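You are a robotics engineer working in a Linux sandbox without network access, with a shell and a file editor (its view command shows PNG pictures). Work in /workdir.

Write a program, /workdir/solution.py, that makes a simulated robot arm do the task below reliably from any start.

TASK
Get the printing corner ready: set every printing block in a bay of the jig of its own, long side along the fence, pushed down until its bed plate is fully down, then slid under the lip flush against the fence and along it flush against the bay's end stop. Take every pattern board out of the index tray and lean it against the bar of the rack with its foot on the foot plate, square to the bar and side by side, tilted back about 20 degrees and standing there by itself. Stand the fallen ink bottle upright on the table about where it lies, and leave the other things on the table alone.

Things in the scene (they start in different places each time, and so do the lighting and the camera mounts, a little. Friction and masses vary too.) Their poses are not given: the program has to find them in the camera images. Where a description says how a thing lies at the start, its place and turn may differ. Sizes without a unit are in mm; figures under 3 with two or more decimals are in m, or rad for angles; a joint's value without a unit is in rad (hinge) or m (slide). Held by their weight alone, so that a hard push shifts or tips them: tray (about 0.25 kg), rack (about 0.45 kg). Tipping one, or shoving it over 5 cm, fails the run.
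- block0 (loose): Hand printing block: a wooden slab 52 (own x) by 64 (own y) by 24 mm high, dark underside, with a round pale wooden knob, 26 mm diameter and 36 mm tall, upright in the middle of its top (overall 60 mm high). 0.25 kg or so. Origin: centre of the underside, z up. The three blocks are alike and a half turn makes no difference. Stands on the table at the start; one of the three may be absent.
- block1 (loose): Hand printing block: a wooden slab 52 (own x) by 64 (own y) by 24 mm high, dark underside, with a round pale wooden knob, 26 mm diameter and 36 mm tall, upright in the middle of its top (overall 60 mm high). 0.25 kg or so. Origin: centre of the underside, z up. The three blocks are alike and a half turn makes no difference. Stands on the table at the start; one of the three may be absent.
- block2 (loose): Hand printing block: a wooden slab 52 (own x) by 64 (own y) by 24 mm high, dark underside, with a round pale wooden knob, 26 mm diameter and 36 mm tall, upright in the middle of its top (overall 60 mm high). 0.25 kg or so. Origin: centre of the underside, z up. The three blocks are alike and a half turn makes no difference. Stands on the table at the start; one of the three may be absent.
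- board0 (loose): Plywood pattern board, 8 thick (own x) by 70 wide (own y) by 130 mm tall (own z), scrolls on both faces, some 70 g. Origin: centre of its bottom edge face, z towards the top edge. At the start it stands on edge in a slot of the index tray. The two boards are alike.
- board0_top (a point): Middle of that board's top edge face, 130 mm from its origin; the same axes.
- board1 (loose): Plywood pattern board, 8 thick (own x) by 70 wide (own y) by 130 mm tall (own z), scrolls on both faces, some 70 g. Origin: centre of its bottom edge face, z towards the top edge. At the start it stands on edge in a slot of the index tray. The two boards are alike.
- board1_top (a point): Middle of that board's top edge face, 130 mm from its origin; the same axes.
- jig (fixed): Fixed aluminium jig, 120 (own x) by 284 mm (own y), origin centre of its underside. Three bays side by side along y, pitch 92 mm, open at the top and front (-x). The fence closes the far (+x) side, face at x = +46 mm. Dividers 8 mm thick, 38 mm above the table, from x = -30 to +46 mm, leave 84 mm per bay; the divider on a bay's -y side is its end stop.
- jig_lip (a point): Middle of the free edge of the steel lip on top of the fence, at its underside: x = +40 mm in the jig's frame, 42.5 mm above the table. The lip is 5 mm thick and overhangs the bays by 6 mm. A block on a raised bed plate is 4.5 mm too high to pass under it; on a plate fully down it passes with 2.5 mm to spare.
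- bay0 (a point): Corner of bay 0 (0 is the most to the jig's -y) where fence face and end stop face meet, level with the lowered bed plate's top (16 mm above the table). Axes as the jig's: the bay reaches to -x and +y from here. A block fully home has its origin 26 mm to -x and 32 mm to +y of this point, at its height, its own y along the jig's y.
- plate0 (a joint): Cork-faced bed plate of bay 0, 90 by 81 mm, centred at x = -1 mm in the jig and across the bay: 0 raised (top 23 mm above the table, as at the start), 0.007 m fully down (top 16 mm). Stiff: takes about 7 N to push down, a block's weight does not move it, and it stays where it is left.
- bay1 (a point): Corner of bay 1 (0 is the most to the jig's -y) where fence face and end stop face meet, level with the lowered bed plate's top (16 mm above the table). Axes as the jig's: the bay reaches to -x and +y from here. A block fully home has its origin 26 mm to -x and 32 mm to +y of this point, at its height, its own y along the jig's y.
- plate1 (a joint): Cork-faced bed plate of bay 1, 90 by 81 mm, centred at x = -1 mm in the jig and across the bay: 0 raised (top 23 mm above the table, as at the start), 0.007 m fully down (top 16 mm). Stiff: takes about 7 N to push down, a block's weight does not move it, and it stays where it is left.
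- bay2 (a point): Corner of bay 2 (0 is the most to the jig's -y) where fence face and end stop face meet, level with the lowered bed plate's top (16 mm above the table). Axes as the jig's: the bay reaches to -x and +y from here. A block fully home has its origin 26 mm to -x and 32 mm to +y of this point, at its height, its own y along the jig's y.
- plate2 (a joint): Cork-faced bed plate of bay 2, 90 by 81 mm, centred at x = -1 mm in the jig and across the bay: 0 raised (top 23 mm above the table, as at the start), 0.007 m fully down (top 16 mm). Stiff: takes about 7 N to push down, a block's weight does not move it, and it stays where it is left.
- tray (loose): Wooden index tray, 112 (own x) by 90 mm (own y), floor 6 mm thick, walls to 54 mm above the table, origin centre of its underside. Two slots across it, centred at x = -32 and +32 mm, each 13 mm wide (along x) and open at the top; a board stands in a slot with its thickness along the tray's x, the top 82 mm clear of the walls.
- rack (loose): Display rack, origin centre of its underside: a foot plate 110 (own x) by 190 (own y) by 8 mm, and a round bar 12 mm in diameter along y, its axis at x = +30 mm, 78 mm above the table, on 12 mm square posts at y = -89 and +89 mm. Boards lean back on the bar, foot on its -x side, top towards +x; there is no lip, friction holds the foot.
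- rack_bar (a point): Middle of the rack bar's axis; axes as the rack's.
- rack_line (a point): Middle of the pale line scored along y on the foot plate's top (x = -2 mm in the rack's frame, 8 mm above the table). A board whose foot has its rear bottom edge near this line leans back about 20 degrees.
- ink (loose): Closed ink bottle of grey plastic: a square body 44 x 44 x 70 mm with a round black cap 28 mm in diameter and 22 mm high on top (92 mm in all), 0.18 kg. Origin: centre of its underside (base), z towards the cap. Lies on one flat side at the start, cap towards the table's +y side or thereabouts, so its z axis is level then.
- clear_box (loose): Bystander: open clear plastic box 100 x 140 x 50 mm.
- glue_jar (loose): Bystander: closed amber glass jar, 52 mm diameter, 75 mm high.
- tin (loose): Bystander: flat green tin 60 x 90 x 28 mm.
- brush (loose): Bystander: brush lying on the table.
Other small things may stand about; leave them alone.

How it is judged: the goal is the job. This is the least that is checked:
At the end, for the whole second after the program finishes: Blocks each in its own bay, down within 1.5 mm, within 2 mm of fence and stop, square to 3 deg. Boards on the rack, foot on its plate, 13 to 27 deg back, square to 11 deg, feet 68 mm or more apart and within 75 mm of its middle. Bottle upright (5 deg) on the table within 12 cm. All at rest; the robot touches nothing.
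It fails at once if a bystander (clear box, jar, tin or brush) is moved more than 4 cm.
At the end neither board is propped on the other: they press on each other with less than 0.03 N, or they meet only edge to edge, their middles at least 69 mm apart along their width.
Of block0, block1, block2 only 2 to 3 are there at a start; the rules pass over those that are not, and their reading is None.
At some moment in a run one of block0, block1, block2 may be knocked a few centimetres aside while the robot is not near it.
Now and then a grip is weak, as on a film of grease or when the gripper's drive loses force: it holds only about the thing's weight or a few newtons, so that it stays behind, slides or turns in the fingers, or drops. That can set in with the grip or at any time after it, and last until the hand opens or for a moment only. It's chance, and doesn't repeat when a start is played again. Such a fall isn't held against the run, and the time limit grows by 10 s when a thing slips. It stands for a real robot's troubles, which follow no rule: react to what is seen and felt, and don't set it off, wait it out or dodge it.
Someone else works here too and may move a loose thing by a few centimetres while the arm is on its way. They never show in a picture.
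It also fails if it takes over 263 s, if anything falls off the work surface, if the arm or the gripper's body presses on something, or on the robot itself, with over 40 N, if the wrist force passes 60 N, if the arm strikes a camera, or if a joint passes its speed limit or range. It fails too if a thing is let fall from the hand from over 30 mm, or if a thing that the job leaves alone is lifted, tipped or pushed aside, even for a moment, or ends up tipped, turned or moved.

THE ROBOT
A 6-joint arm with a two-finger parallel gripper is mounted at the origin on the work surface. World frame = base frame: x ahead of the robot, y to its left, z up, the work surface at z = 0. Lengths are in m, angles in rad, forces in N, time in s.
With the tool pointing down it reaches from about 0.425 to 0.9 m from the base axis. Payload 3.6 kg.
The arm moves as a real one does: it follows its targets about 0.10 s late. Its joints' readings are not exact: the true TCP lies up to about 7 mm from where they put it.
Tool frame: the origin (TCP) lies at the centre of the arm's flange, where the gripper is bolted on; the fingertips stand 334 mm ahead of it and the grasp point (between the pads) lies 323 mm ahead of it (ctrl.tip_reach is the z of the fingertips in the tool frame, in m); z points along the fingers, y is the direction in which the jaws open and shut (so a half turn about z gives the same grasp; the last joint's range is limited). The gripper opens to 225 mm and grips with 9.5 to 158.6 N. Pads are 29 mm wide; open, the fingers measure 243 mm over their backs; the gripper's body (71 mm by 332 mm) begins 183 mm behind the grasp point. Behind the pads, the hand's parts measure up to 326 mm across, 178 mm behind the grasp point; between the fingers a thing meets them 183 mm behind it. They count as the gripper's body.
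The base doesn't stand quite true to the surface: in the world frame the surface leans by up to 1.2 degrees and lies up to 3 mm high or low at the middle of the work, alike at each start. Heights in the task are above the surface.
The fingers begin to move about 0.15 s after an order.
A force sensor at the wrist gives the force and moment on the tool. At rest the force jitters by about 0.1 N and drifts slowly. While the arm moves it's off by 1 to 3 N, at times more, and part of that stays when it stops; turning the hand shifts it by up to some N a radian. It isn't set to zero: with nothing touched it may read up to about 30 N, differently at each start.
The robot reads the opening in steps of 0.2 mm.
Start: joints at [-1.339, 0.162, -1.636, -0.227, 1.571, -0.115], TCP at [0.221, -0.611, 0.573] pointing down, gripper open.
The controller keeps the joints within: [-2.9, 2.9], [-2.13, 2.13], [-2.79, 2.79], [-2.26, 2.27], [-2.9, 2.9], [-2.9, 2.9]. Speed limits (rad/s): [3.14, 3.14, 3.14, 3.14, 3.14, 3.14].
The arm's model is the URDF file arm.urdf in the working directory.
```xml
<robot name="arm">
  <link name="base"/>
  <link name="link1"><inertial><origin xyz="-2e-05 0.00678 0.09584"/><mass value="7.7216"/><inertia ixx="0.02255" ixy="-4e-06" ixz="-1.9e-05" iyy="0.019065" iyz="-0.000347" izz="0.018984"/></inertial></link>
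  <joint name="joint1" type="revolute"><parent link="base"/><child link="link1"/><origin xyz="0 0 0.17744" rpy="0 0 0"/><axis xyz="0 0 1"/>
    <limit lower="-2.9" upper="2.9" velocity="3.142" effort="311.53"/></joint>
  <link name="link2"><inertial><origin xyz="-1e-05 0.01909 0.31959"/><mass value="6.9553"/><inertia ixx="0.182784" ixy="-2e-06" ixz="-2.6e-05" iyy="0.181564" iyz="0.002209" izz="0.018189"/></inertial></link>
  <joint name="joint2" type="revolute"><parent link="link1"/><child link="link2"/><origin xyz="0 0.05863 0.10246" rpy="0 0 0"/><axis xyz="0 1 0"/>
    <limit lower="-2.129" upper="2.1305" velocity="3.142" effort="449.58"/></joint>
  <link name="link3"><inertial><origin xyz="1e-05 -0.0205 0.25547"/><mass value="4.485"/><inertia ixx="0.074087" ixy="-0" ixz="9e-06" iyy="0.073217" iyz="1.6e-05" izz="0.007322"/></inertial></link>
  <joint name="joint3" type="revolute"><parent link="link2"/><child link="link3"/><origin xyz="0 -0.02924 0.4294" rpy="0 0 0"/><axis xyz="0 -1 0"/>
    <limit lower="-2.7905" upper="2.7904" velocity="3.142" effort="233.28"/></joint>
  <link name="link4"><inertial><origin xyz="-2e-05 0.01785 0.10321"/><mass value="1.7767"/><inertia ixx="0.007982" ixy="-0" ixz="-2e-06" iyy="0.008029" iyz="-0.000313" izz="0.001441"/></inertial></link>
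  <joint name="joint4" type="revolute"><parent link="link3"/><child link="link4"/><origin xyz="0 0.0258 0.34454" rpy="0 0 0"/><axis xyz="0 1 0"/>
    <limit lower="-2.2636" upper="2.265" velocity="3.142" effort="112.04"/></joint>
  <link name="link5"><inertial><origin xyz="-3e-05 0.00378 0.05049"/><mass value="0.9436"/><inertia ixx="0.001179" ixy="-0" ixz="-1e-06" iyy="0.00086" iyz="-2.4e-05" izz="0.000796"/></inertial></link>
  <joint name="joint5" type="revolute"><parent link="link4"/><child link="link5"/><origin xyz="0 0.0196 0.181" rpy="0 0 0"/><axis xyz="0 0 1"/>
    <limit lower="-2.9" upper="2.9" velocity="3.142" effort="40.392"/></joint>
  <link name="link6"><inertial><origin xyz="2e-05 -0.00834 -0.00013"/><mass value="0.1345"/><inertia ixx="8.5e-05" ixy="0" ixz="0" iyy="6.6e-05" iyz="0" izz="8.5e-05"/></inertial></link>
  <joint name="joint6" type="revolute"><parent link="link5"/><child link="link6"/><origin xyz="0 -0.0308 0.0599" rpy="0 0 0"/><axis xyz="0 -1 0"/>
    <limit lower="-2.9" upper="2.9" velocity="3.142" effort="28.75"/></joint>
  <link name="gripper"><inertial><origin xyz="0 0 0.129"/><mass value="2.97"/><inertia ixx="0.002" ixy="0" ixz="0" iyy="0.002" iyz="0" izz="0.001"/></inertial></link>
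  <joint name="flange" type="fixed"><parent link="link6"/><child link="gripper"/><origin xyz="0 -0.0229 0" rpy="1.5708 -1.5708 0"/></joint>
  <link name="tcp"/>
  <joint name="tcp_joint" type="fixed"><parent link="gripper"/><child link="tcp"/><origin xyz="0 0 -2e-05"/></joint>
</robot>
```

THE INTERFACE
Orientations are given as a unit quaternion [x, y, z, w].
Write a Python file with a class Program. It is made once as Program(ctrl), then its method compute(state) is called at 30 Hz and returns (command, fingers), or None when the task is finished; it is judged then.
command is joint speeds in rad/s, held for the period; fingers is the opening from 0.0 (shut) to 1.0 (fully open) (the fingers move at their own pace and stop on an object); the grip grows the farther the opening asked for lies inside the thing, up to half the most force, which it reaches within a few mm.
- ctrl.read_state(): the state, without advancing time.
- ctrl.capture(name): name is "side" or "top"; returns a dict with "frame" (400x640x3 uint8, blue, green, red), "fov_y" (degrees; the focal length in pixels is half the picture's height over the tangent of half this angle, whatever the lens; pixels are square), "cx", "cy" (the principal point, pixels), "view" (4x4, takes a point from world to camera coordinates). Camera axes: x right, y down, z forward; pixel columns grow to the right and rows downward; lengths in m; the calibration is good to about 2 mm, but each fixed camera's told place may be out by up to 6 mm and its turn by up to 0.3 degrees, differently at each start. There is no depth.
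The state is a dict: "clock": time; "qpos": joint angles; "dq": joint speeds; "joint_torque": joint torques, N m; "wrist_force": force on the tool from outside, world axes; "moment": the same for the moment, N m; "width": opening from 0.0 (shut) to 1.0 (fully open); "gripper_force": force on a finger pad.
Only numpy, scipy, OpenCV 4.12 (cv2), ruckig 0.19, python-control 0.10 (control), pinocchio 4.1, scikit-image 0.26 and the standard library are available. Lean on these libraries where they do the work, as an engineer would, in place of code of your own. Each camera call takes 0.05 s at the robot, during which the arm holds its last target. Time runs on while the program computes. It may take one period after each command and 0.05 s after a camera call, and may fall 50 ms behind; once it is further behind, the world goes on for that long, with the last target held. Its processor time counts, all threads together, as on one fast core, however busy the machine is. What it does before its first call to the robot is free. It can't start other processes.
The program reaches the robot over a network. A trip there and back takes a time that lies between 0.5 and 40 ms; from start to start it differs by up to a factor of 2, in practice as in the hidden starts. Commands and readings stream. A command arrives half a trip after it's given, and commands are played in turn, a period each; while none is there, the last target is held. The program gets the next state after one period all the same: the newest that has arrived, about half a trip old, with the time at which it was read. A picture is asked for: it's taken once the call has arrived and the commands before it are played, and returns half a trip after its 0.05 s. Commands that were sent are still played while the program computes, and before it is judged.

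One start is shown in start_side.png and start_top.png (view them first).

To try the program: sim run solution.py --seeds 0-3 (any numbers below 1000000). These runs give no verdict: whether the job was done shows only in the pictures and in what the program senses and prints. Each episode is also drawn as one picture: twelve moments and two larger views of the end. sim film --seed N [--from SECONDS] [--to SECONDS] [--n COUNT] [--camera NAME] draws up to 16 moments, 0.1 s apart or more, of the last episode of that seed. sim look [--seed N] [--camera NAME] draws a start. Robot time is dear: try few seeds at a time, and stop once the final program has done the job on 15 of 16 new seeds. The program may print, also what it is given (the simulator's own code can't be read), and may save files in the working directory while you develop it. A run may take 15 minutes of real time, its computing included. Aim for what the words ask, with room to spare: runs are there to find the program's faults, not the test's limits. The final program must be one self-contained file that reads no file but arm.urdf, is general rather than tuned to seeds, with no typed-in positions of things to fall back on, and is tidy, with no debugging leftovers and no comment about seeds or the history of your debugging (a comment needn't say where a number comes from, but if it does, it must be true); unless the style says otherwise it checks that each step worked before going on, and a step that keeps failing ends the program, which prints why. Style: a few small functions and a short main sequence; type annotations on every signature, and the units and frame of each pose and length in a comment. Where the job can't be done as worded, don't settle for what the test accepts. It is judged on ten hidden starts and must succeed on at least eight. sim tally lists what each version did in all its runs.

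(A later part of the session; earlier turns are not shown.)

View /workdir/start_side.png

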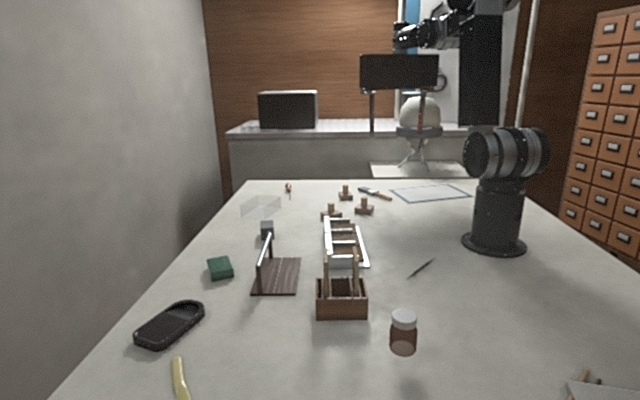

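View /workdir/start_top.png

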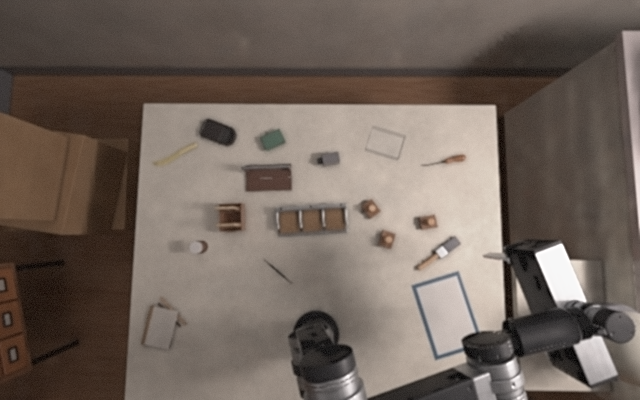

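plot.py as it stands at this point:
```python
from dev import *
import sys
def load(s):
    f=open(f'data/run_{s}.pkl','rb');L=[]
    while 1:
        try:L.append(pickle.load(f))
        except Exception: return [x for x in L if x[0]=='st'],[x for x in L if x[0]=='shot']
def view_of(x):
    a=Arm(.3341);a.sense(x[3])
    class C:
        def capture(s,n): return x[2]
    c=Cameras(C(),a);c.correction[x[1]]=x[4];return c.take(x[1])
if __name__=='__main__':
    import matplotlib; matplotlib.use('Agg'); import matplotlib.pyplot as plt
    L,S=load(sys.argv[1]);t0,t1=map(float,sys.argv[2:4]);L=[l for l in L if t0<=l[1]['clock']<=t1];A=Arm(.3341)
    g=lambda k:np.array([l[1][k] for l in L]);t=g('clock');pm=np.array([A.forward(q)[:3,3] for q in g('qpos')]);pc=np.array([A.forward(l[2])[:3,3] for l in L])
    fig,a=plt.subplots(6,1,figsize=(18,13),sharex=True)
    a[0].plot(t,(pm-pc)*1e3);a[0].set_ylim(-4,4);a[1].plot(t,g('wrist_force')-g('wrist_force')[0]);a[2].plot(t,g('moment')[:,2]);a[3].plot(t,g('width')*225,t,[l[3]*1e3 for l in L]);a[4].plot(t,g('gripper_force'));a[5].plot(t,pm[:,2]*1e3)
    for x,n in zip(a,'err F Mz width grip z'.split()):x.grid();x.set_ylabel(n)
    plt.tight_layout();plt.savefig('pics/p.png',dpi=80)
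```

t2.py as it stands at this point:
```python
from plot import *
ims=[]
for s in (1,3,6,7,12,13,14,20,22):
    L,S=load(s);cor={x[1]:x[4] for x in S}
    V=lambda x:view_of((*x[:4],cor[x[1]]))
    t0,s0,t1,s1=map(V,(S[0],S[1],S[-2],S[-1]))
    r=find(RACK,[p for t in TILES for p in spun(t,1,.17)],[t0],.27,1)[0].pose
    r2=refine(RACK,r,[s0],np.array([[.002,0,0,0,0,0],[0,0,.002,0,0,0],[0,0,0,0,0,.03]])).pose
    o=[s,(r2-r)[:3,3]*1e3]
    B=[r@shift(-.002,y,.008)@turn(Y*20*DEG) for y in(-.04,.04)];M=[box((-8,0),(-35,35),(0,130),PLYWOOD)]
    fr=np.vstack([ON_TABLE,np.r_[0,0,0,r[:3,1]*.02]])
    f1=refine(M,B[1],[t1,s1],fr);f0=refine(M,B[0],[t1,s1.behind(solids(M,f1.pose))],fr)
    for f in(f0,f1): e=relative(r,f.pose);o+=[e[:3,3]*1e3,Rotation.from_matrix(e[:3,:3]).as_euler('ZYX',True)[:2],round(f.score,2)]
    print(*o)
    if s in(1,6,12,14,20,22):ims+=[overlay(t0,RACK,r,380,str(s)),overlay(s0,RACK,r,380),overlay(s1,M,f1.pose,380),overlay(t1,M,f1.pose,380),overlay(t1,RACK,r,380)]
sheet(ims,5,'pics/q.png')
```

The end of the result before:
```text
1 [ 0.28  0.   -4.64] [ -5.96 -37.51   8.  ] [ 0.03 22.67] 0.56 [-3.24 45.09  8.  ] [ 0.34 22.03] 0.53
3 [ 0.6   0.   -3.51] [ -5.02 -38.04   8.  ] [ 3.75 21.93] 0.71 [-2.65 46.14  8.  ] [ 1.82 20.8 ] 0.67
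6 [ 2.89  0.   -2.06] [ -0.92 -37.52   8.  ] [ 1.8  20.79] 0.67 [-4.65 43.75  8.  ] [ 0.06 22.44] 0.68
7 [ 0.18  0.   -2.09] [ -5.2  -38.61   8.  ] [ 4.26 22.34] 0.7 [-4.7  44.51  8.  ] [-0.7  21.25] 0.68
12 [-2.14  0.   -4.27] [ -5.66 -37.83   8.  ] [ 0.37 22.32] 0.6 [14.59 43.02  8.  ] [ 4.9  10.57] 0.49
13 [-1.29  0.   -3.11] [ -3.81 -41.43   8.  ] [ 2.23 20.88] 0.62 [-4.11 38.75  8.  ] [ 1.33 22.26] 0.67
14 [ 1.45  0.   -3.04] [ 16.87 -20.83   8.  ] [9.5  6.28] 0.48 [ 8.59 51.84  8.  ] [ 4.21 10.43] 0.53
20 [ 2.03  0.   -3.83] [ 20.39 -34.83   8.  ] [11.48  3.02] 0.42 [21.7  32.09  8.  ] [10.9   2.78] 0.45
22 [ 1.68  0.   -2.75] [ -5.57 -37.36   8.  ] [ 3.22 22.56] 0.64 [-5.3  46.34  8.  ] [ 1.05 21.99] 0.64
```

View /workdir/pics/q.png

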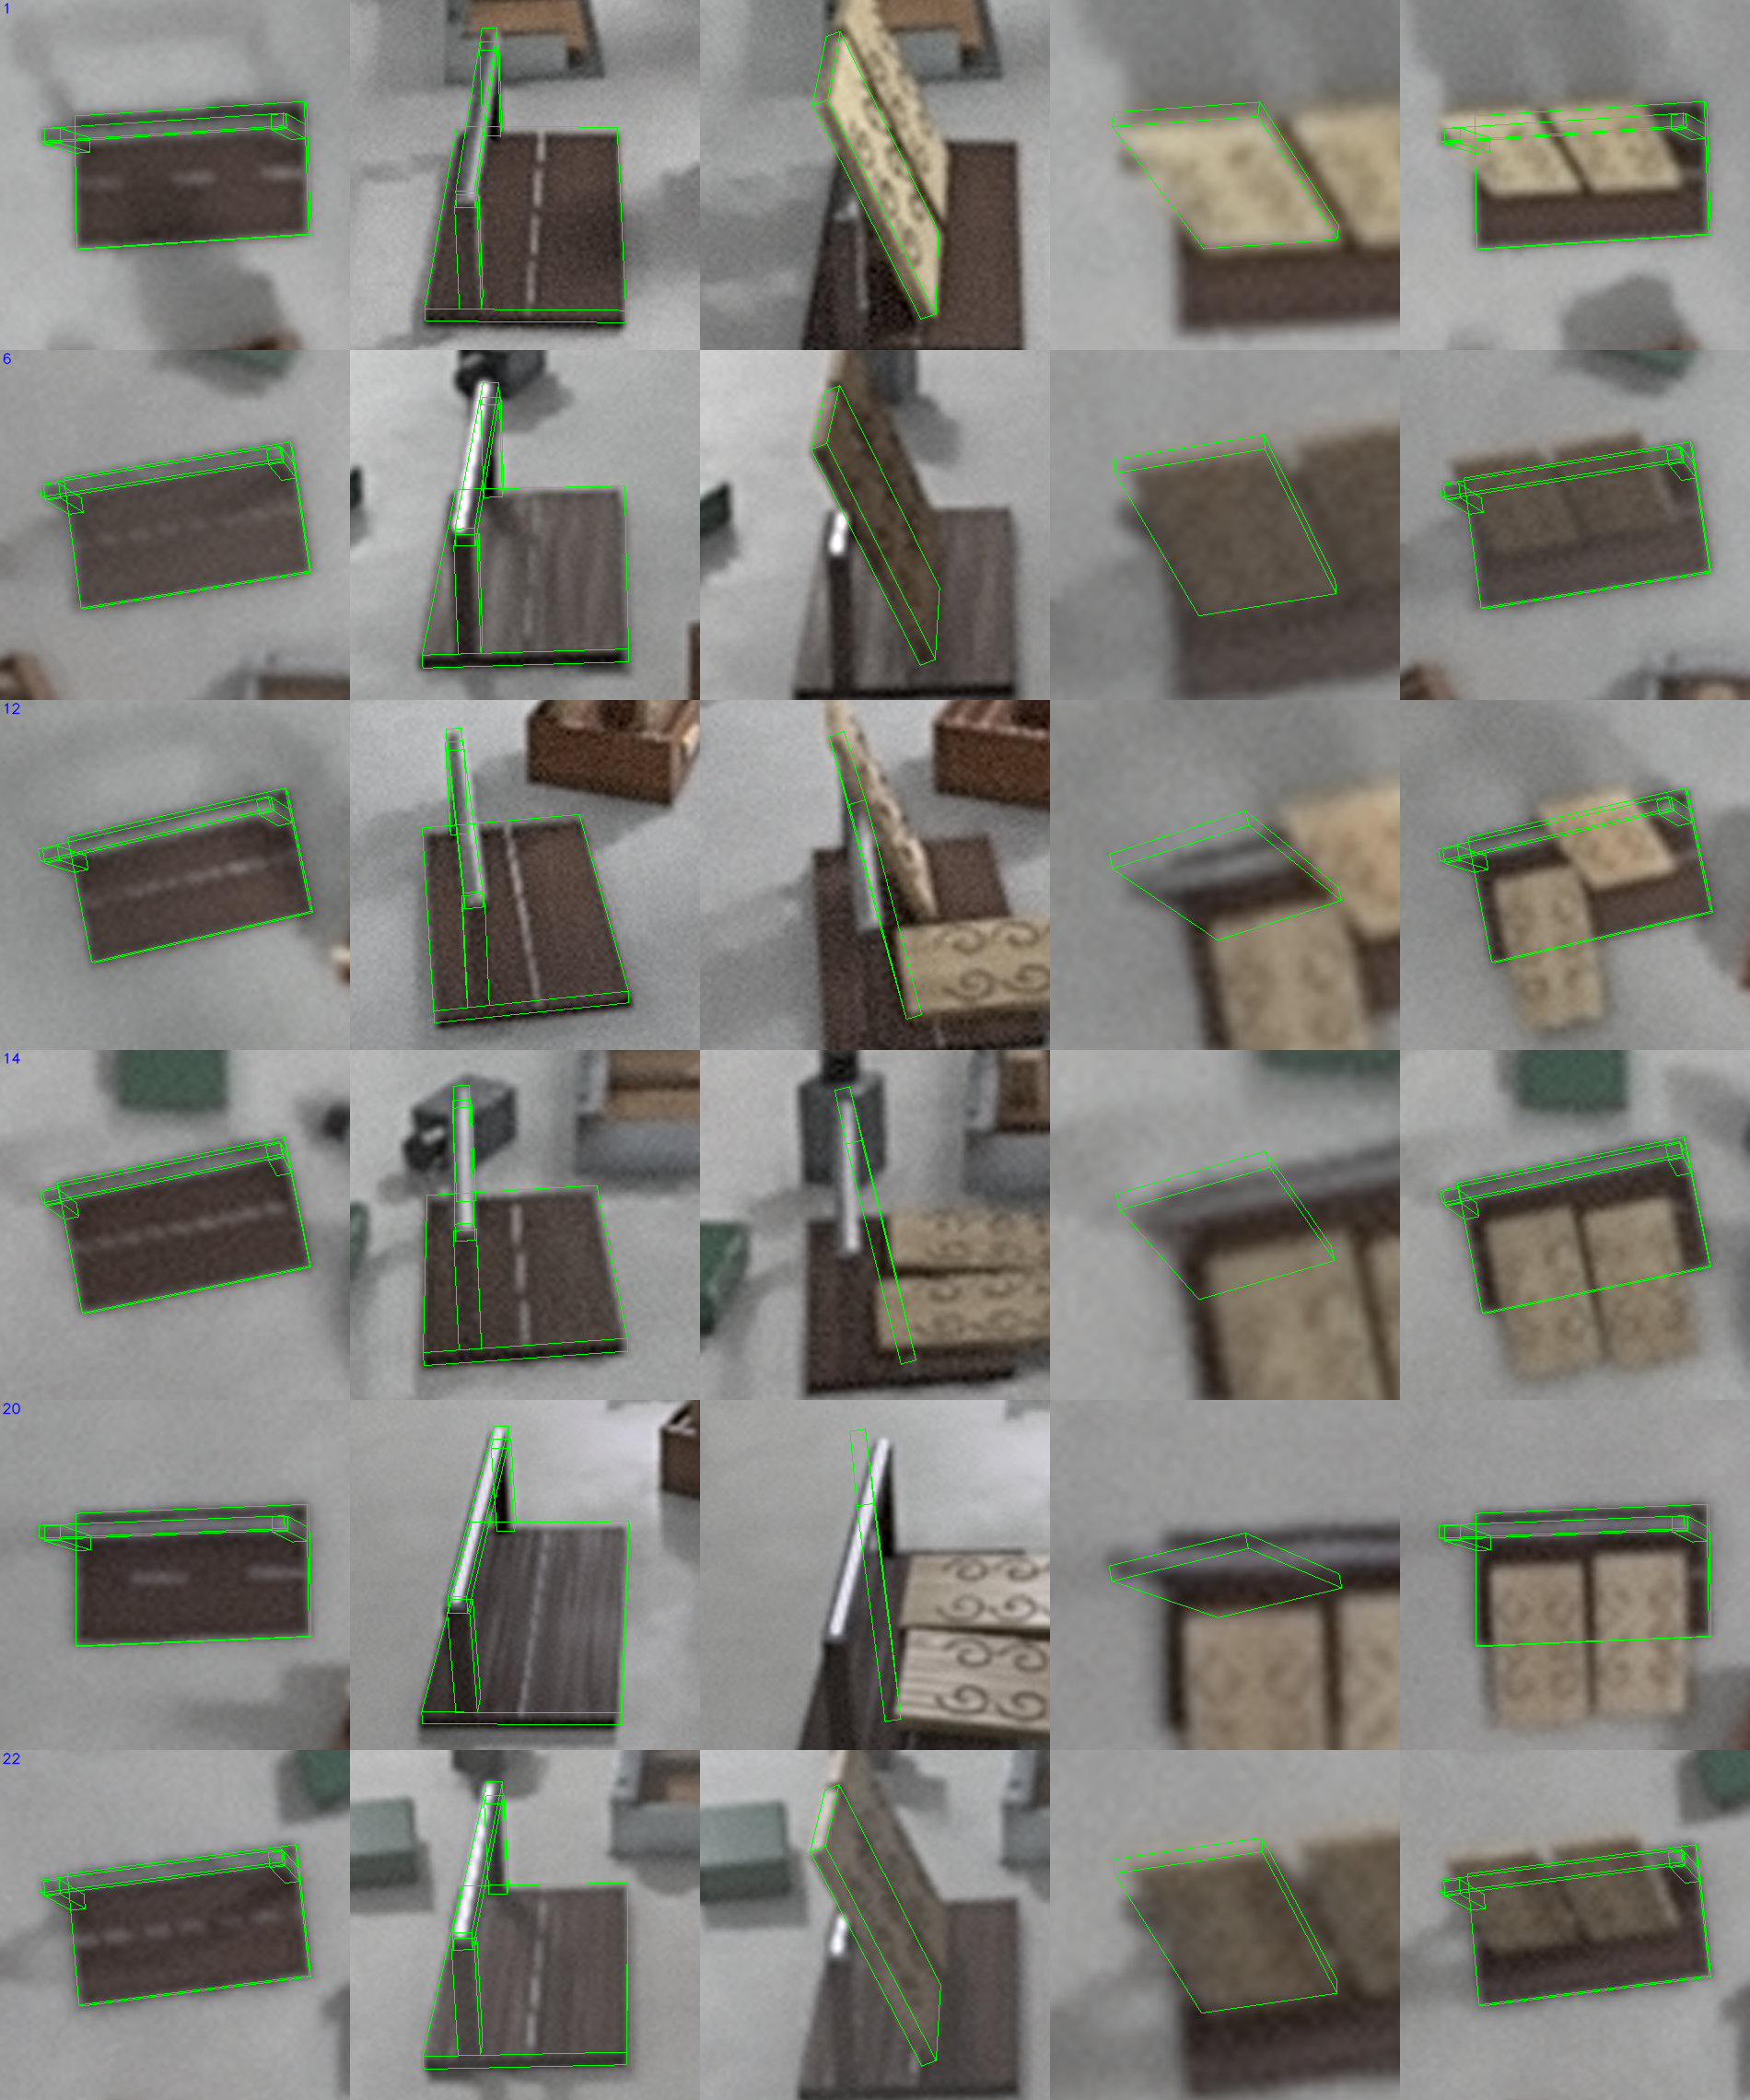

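```bash
cd /workdir; cat > t3.py <<'E'
from plot import *
ims=[]
for s in (1,3,6,7,12,13,14,20):
    L,S=load(s);cor={x[1]:x[4] for x in S}
    V=lambda x:view_of((*x[:4],cor[x[1]]))
    t0,s0,t1,s1=map(V,(S[0],S[1],S[-2],S[-1]))
    j=find(JIG,[p for t in TILES for p in spun(t,1,.13)],[t0],.27,1)[0].pose
    dot=[box((0,.1),(0,.1),(30,30.1),RED)]
    ims+=[overlay(v,dot,j,480,str(s),px=p)[100:380] for v,p in((t0,84),(t1,84),(replace(t1,image=(t1.image-t0.image)*1.5+np.float32(X*.8)),84),(s1,110))]
sheet(ims,4,'pics/q.png')
E
python t3.py; mkdir -p data/old; cp data/run_*.pkl data/old/; for f in data/old/run_*.pkl; do b=$(basename $f .pkl); cp $f data/${b}a.pkl; done; rm -r data/old
```

View /workdir/pics/q.png

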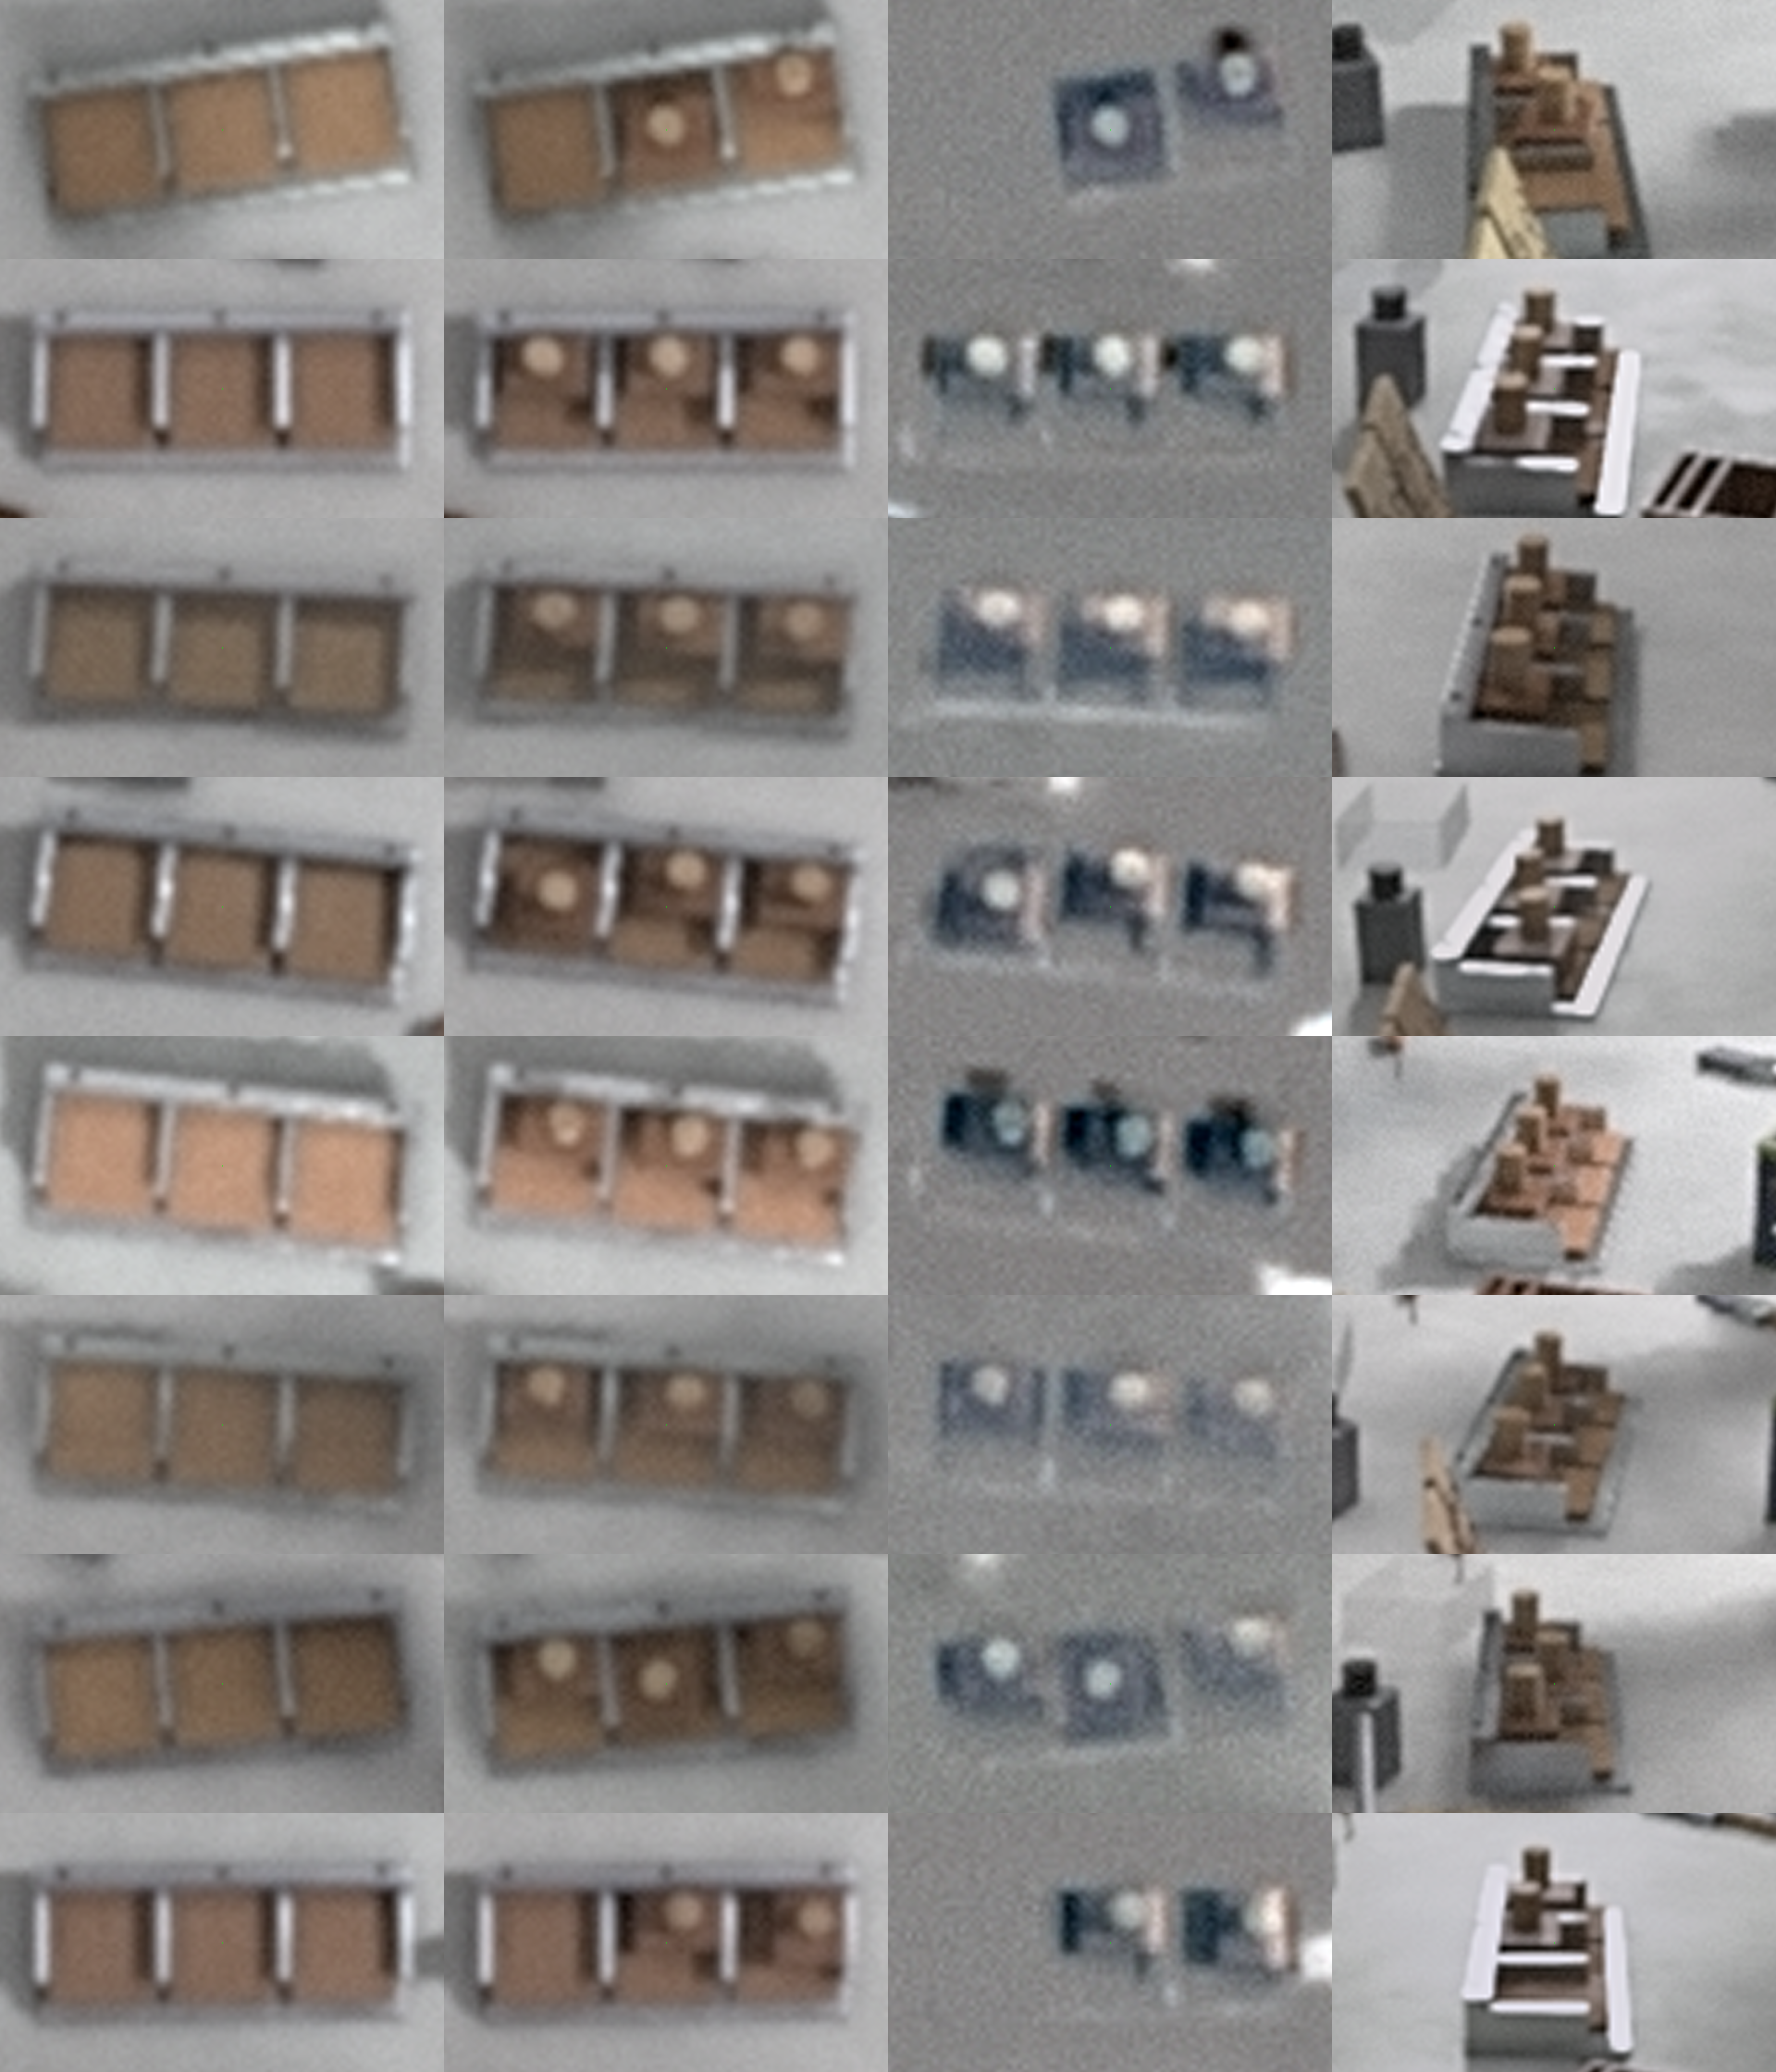

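```bash
cd /workdir; cat > t4.py <<'E'
from plot import *
KT=[peg(26,(59.9,60),KNOB)]
def hue(M,P,v):
    w=v.window(np.vstack(solids(M,P)),1);c=render(M,P,v,w).sum(2)*v.clear[w];f=v.image[w][c>.8]
    return np.median(f[:,1:]/f[:,:1],0) if len(f) else np.zeros(2)
for s in (1,3,6,7,12,13,14,20,22):
    L,S=load(f'{s}a');cor={x[1]:x[4] for x in S}
    V=lambda x:view_of((*x[:4],cor[x[1]]))
    t0,s0,t1,s1=map(V,(S[0],S[1],S[-2],S[-1]))
    j=find(JIG,[p for t in TILES for p in spun(t,1,.13)],[t0],.27,1)[0].pose
    y=t1.image@np.float32([.3,.6,.9]);lum=soften(t1.image[...,0],8)
    o=[]
    for b in range(3):
        home=j@shift(.02,BAY_CENTRES[b]/1000-.01,.016)
        g=np.mgrid[-.08:.006:.002,-.012:.032:.002,.06:.061].reshape(3,-1).T
        a=np.arange(12)*np.pi/6;ring=np.c_[np.cos(a),np.sin(a),0*a]
        smp=lambda r:cv2.remap(soften(y,.7)/lum,t1.project(carry(home,g[:,None]+r*ring)).astype('f'),None,cv2.INTER_LINEAR)
        sc=np.quantile(smp(.008)-smp(.018),.25,axis=1);i=sc.argmax()
        f=refine(KT,home@shift(*g[i,:2]),[t1],ON_TABLE[:2]);o+=[f'| {sc[i]:.3f} {sc[np.linalg.norm(g-g[i],axis=1)>.012].max():.3f}',g[i,:2]*1e3,relative(home,f.pose)[:2,3]*1e3]
    print(s,*o)
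    r=find(RACK,[p for t in TILES for p in spun(t,1,.17)],[t0],.27,1)[0].pose
    tr=find(tray_with_boards(SLOTS),[p for t in TILES for p in spun(t,2,.17)],[t0],.27,1)[0].pose
    U=[box((-4,4),(-35,35),(85,130),PLYWOOD)]
    for n,PP in(('tray',[tr@shift(x,0,.006) for x in SLOTS]),('rack',[r@shift(-.008,y,.008)@turn(Y*21*DEG) for y in(-.04,.04)])):
        print('   ',n,'start',*[hue(U,P,v) for P in PP for v in(t0,s0)],' end',*[hue(U,P,v) for P in PP for v in(t1,s1)])
E
python t4.py
```

```text
1 | 0.141 0.047 [-2.  0.] [-2.02  0.3 ] | 0.184 0.080 [-22.   8.] [-22.57   7.09] | 0.021 0.019 [-26.  -4.] [-25.95 -19.54]
    tray start [0.28 0.04] [0.54 0.1 ] [0.25 0.05] [0.5  0.09]  end [ 0.55 -0.13] [-0.  0.] [ 0.52 -0.11] [-0.  0.]
    rack start [ 0.04 -0.02] [0.09 0.  ] [ 0.02 -0.01] [-0.02  0.  ]  end [0.38 0.09] [0.4  0.09] [0.33 0.09] [0.37 0.1 ]
3 | 0.167 0.062 [-2.  2.] [-1.61  1.13] | 0.161 0.079 [0. 6.] [-1.64  5.87] | 0.174 0.085 [0. 8.] [-0.85  7.25]
    tray start [ 0.3  -0.01] [0.33 0.  ] [ 0.3  -0.01] [ 0.42 -0.01]  end [ 0.8  -0.13] [-0.02 -0.  ] [ 0.65 -0.13] [-0.02 -0.  ]
    rack start [ 0.05 -0.06] [-0.03 -0.02] [ 0.04 -0.04] [-0.02 -0.02]  end [0.44 0.  ] [0.34 0.01] [0.39 0.01] [0.35 0.02]
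6 | 0.113 0.083 [4. 0.] [ 1.88 -0.08] | 0.134 0.074 [2. 0.] [ 2.21 -1.97] | 0.160 0.078 [2. 0.] [ 1.68 -2.55]
    tray start [ 0.33 -0.  ] [0.49 0.03] [ 0.32 -0.01] [0.45 0.02]  end [ 0.49 -0.08] [ 0.03 -0.01] [ 0.13 -0.02] [-0.   -0.01]
    rack start [ 0.01 -0.02] [-0.02 -0.01] [ 0.01 -0.02] [nan nan]  end [0.39 0.  ] [0.49 0.  ] [0.38 0.  ] [0.56 0.01]
7 | 0.166 0.066 [2. 0.] [2.07 0.89] | 0.208 0.084 [2. 2.] [ 0.55 -0.15] | 0.225 0.103 [-26.   0.] [-24.88  -0.89]
    tray start [ 0.3  -0.02] [ 0.27 -0.  ] [ 0.29 -0.01] [ 0.35 -0.02]  end [ 0.76 -0.16] [0.   0.01] [ 0.76 -0.15] [0. 0.]
    rack start [ 0.03 -0.01] [-0.01  0.  ] [ 0.02 -0.01] [-0.  0.]  end [ 0.51 -0.03] [ 0.41 -0.01] [ 0.45 -0.02] [ 0.41 -0.01]
12 | 0.110 0.043 [ 2. -2.] [ 0.75 -1.87] | 0.131 0.053 [ 0. -2.] [-1.92 -1.92] | 0.117 0.042 [-2. -4.] [-2.73 -3.26]
    tray start [0.28 0.02] [0.37 0.04] [0.29 0.02] [0.38 0.03]  end [ 0.66 -0.14] [ 0.3  -0.06] [ 0.59 -0.12] [ 0.11 -0.03]
    rack start [0.   0.01] [-0.03  0.01] [-0.    0.01] [-0.03  0.01]  end [0.42 0.05] [0.31 0.03] [0.01 0.  ] [0.1  0.02]
13 | 0.102 0.049 [ 4. -2.] [1.41 0.62] | 0.145 0.056 [ 2. -2.] [ 0.92 -0.68] | 0.165 0.077 [0. 8.] [-0.59  9.84]
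    tray start [ 0.32 -0.02] [ 0.52 -0.01] [ 0.32 -0.02] [ 0.4  -0.01]  end [ 0.47 -0.1 ] [ 0.01 -0.  ] [ 0.26 -0.05] [ 0.48 -0.13]
    rack start [ 0.06 -0.01] [-0.02  0.02] [ 0.07 -0.01] [-0.02  0.02]  end [ 0.38 -0.01] [ 0.32 -0.01] [ 0.38 -0.01] [ 0.37 -0.02]
14 | 0.107 0.067 [4. 0.] [2.17 0.15] | 0.220 0.082 [-20.  20.] [-20.79  18.46] | 0.187 0.053 [ 0. -2.] [-1.02 -1.51]
    tray start [0.31 0.01] [0.32 0.03] [0.29 0.01] [0.31 0.03]  end [ 0.57 -0.07] [ 0.01 -0.01] [ 0.63 -0.08] [ 0.02 -0.01]
    rack start [ 0.01 -0.02] [-0.04 -0.  ] [ 0.02 -0.02] [-0.05 -0.02]  end [ 0.   -0.01] [-0.03 -0.01] [ 0.02 -0.01] [-0.04 -0.02]
20 | 0.133 0.068 [-2. -4.] [-4.4  -6.95] | 0.130 0.062 [0. 0.] [ 0.43 -1.29] | 0.020 0.011 [-26.   6.] [-25.49  -2.67]
    tray start [ 0.28 -0.01] [0.39 0.01] [ 0.25 -0.01] [0.47 0.02]  end [ 0.62 -0.18] [-0.    0.01] [ 0.84 -0.22] [ 0.03 -0.05]
    rack start [ 0.01 -0.07] [-0.01 -0.01] [-0.02 -0.06] [-0.01 -0.01]  end [ 0.02 -0.08] [-0.01  0.  ] [ 0.   -0.06] [-0.01 -0.  ]
22 | 0.154 0.095 [4. 0.] [ 4.13 -1.35] | 0.015 0.010 [-22.  -2.] [-10.45  -7.48] | 0.017 0.015 [-30.   6.] [-15.62  20.02]
    tray start [0.27 0.01] [0.28 0.02] [0.25 0.  ] [0.33 0.02]  end [ 0.64 -0.15] [0.01 0.  ] [ 0.62 -0.16] [-0.  0.]
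    rack start [-0.02 -0.02] [-0.01 -0.  ] [-0.01 -0.02] [-0.01 -0.01]  end [0.42 0.03] [0.2  0.01] [0.4  0.03] [0.24 0.02]
/workdir/t4.py:5: RuntimeWarning: invalid value encountered in divide
  return np.median(f[:,1:]/f[:,:1],0) if len(f) else np.zeros(2)
```

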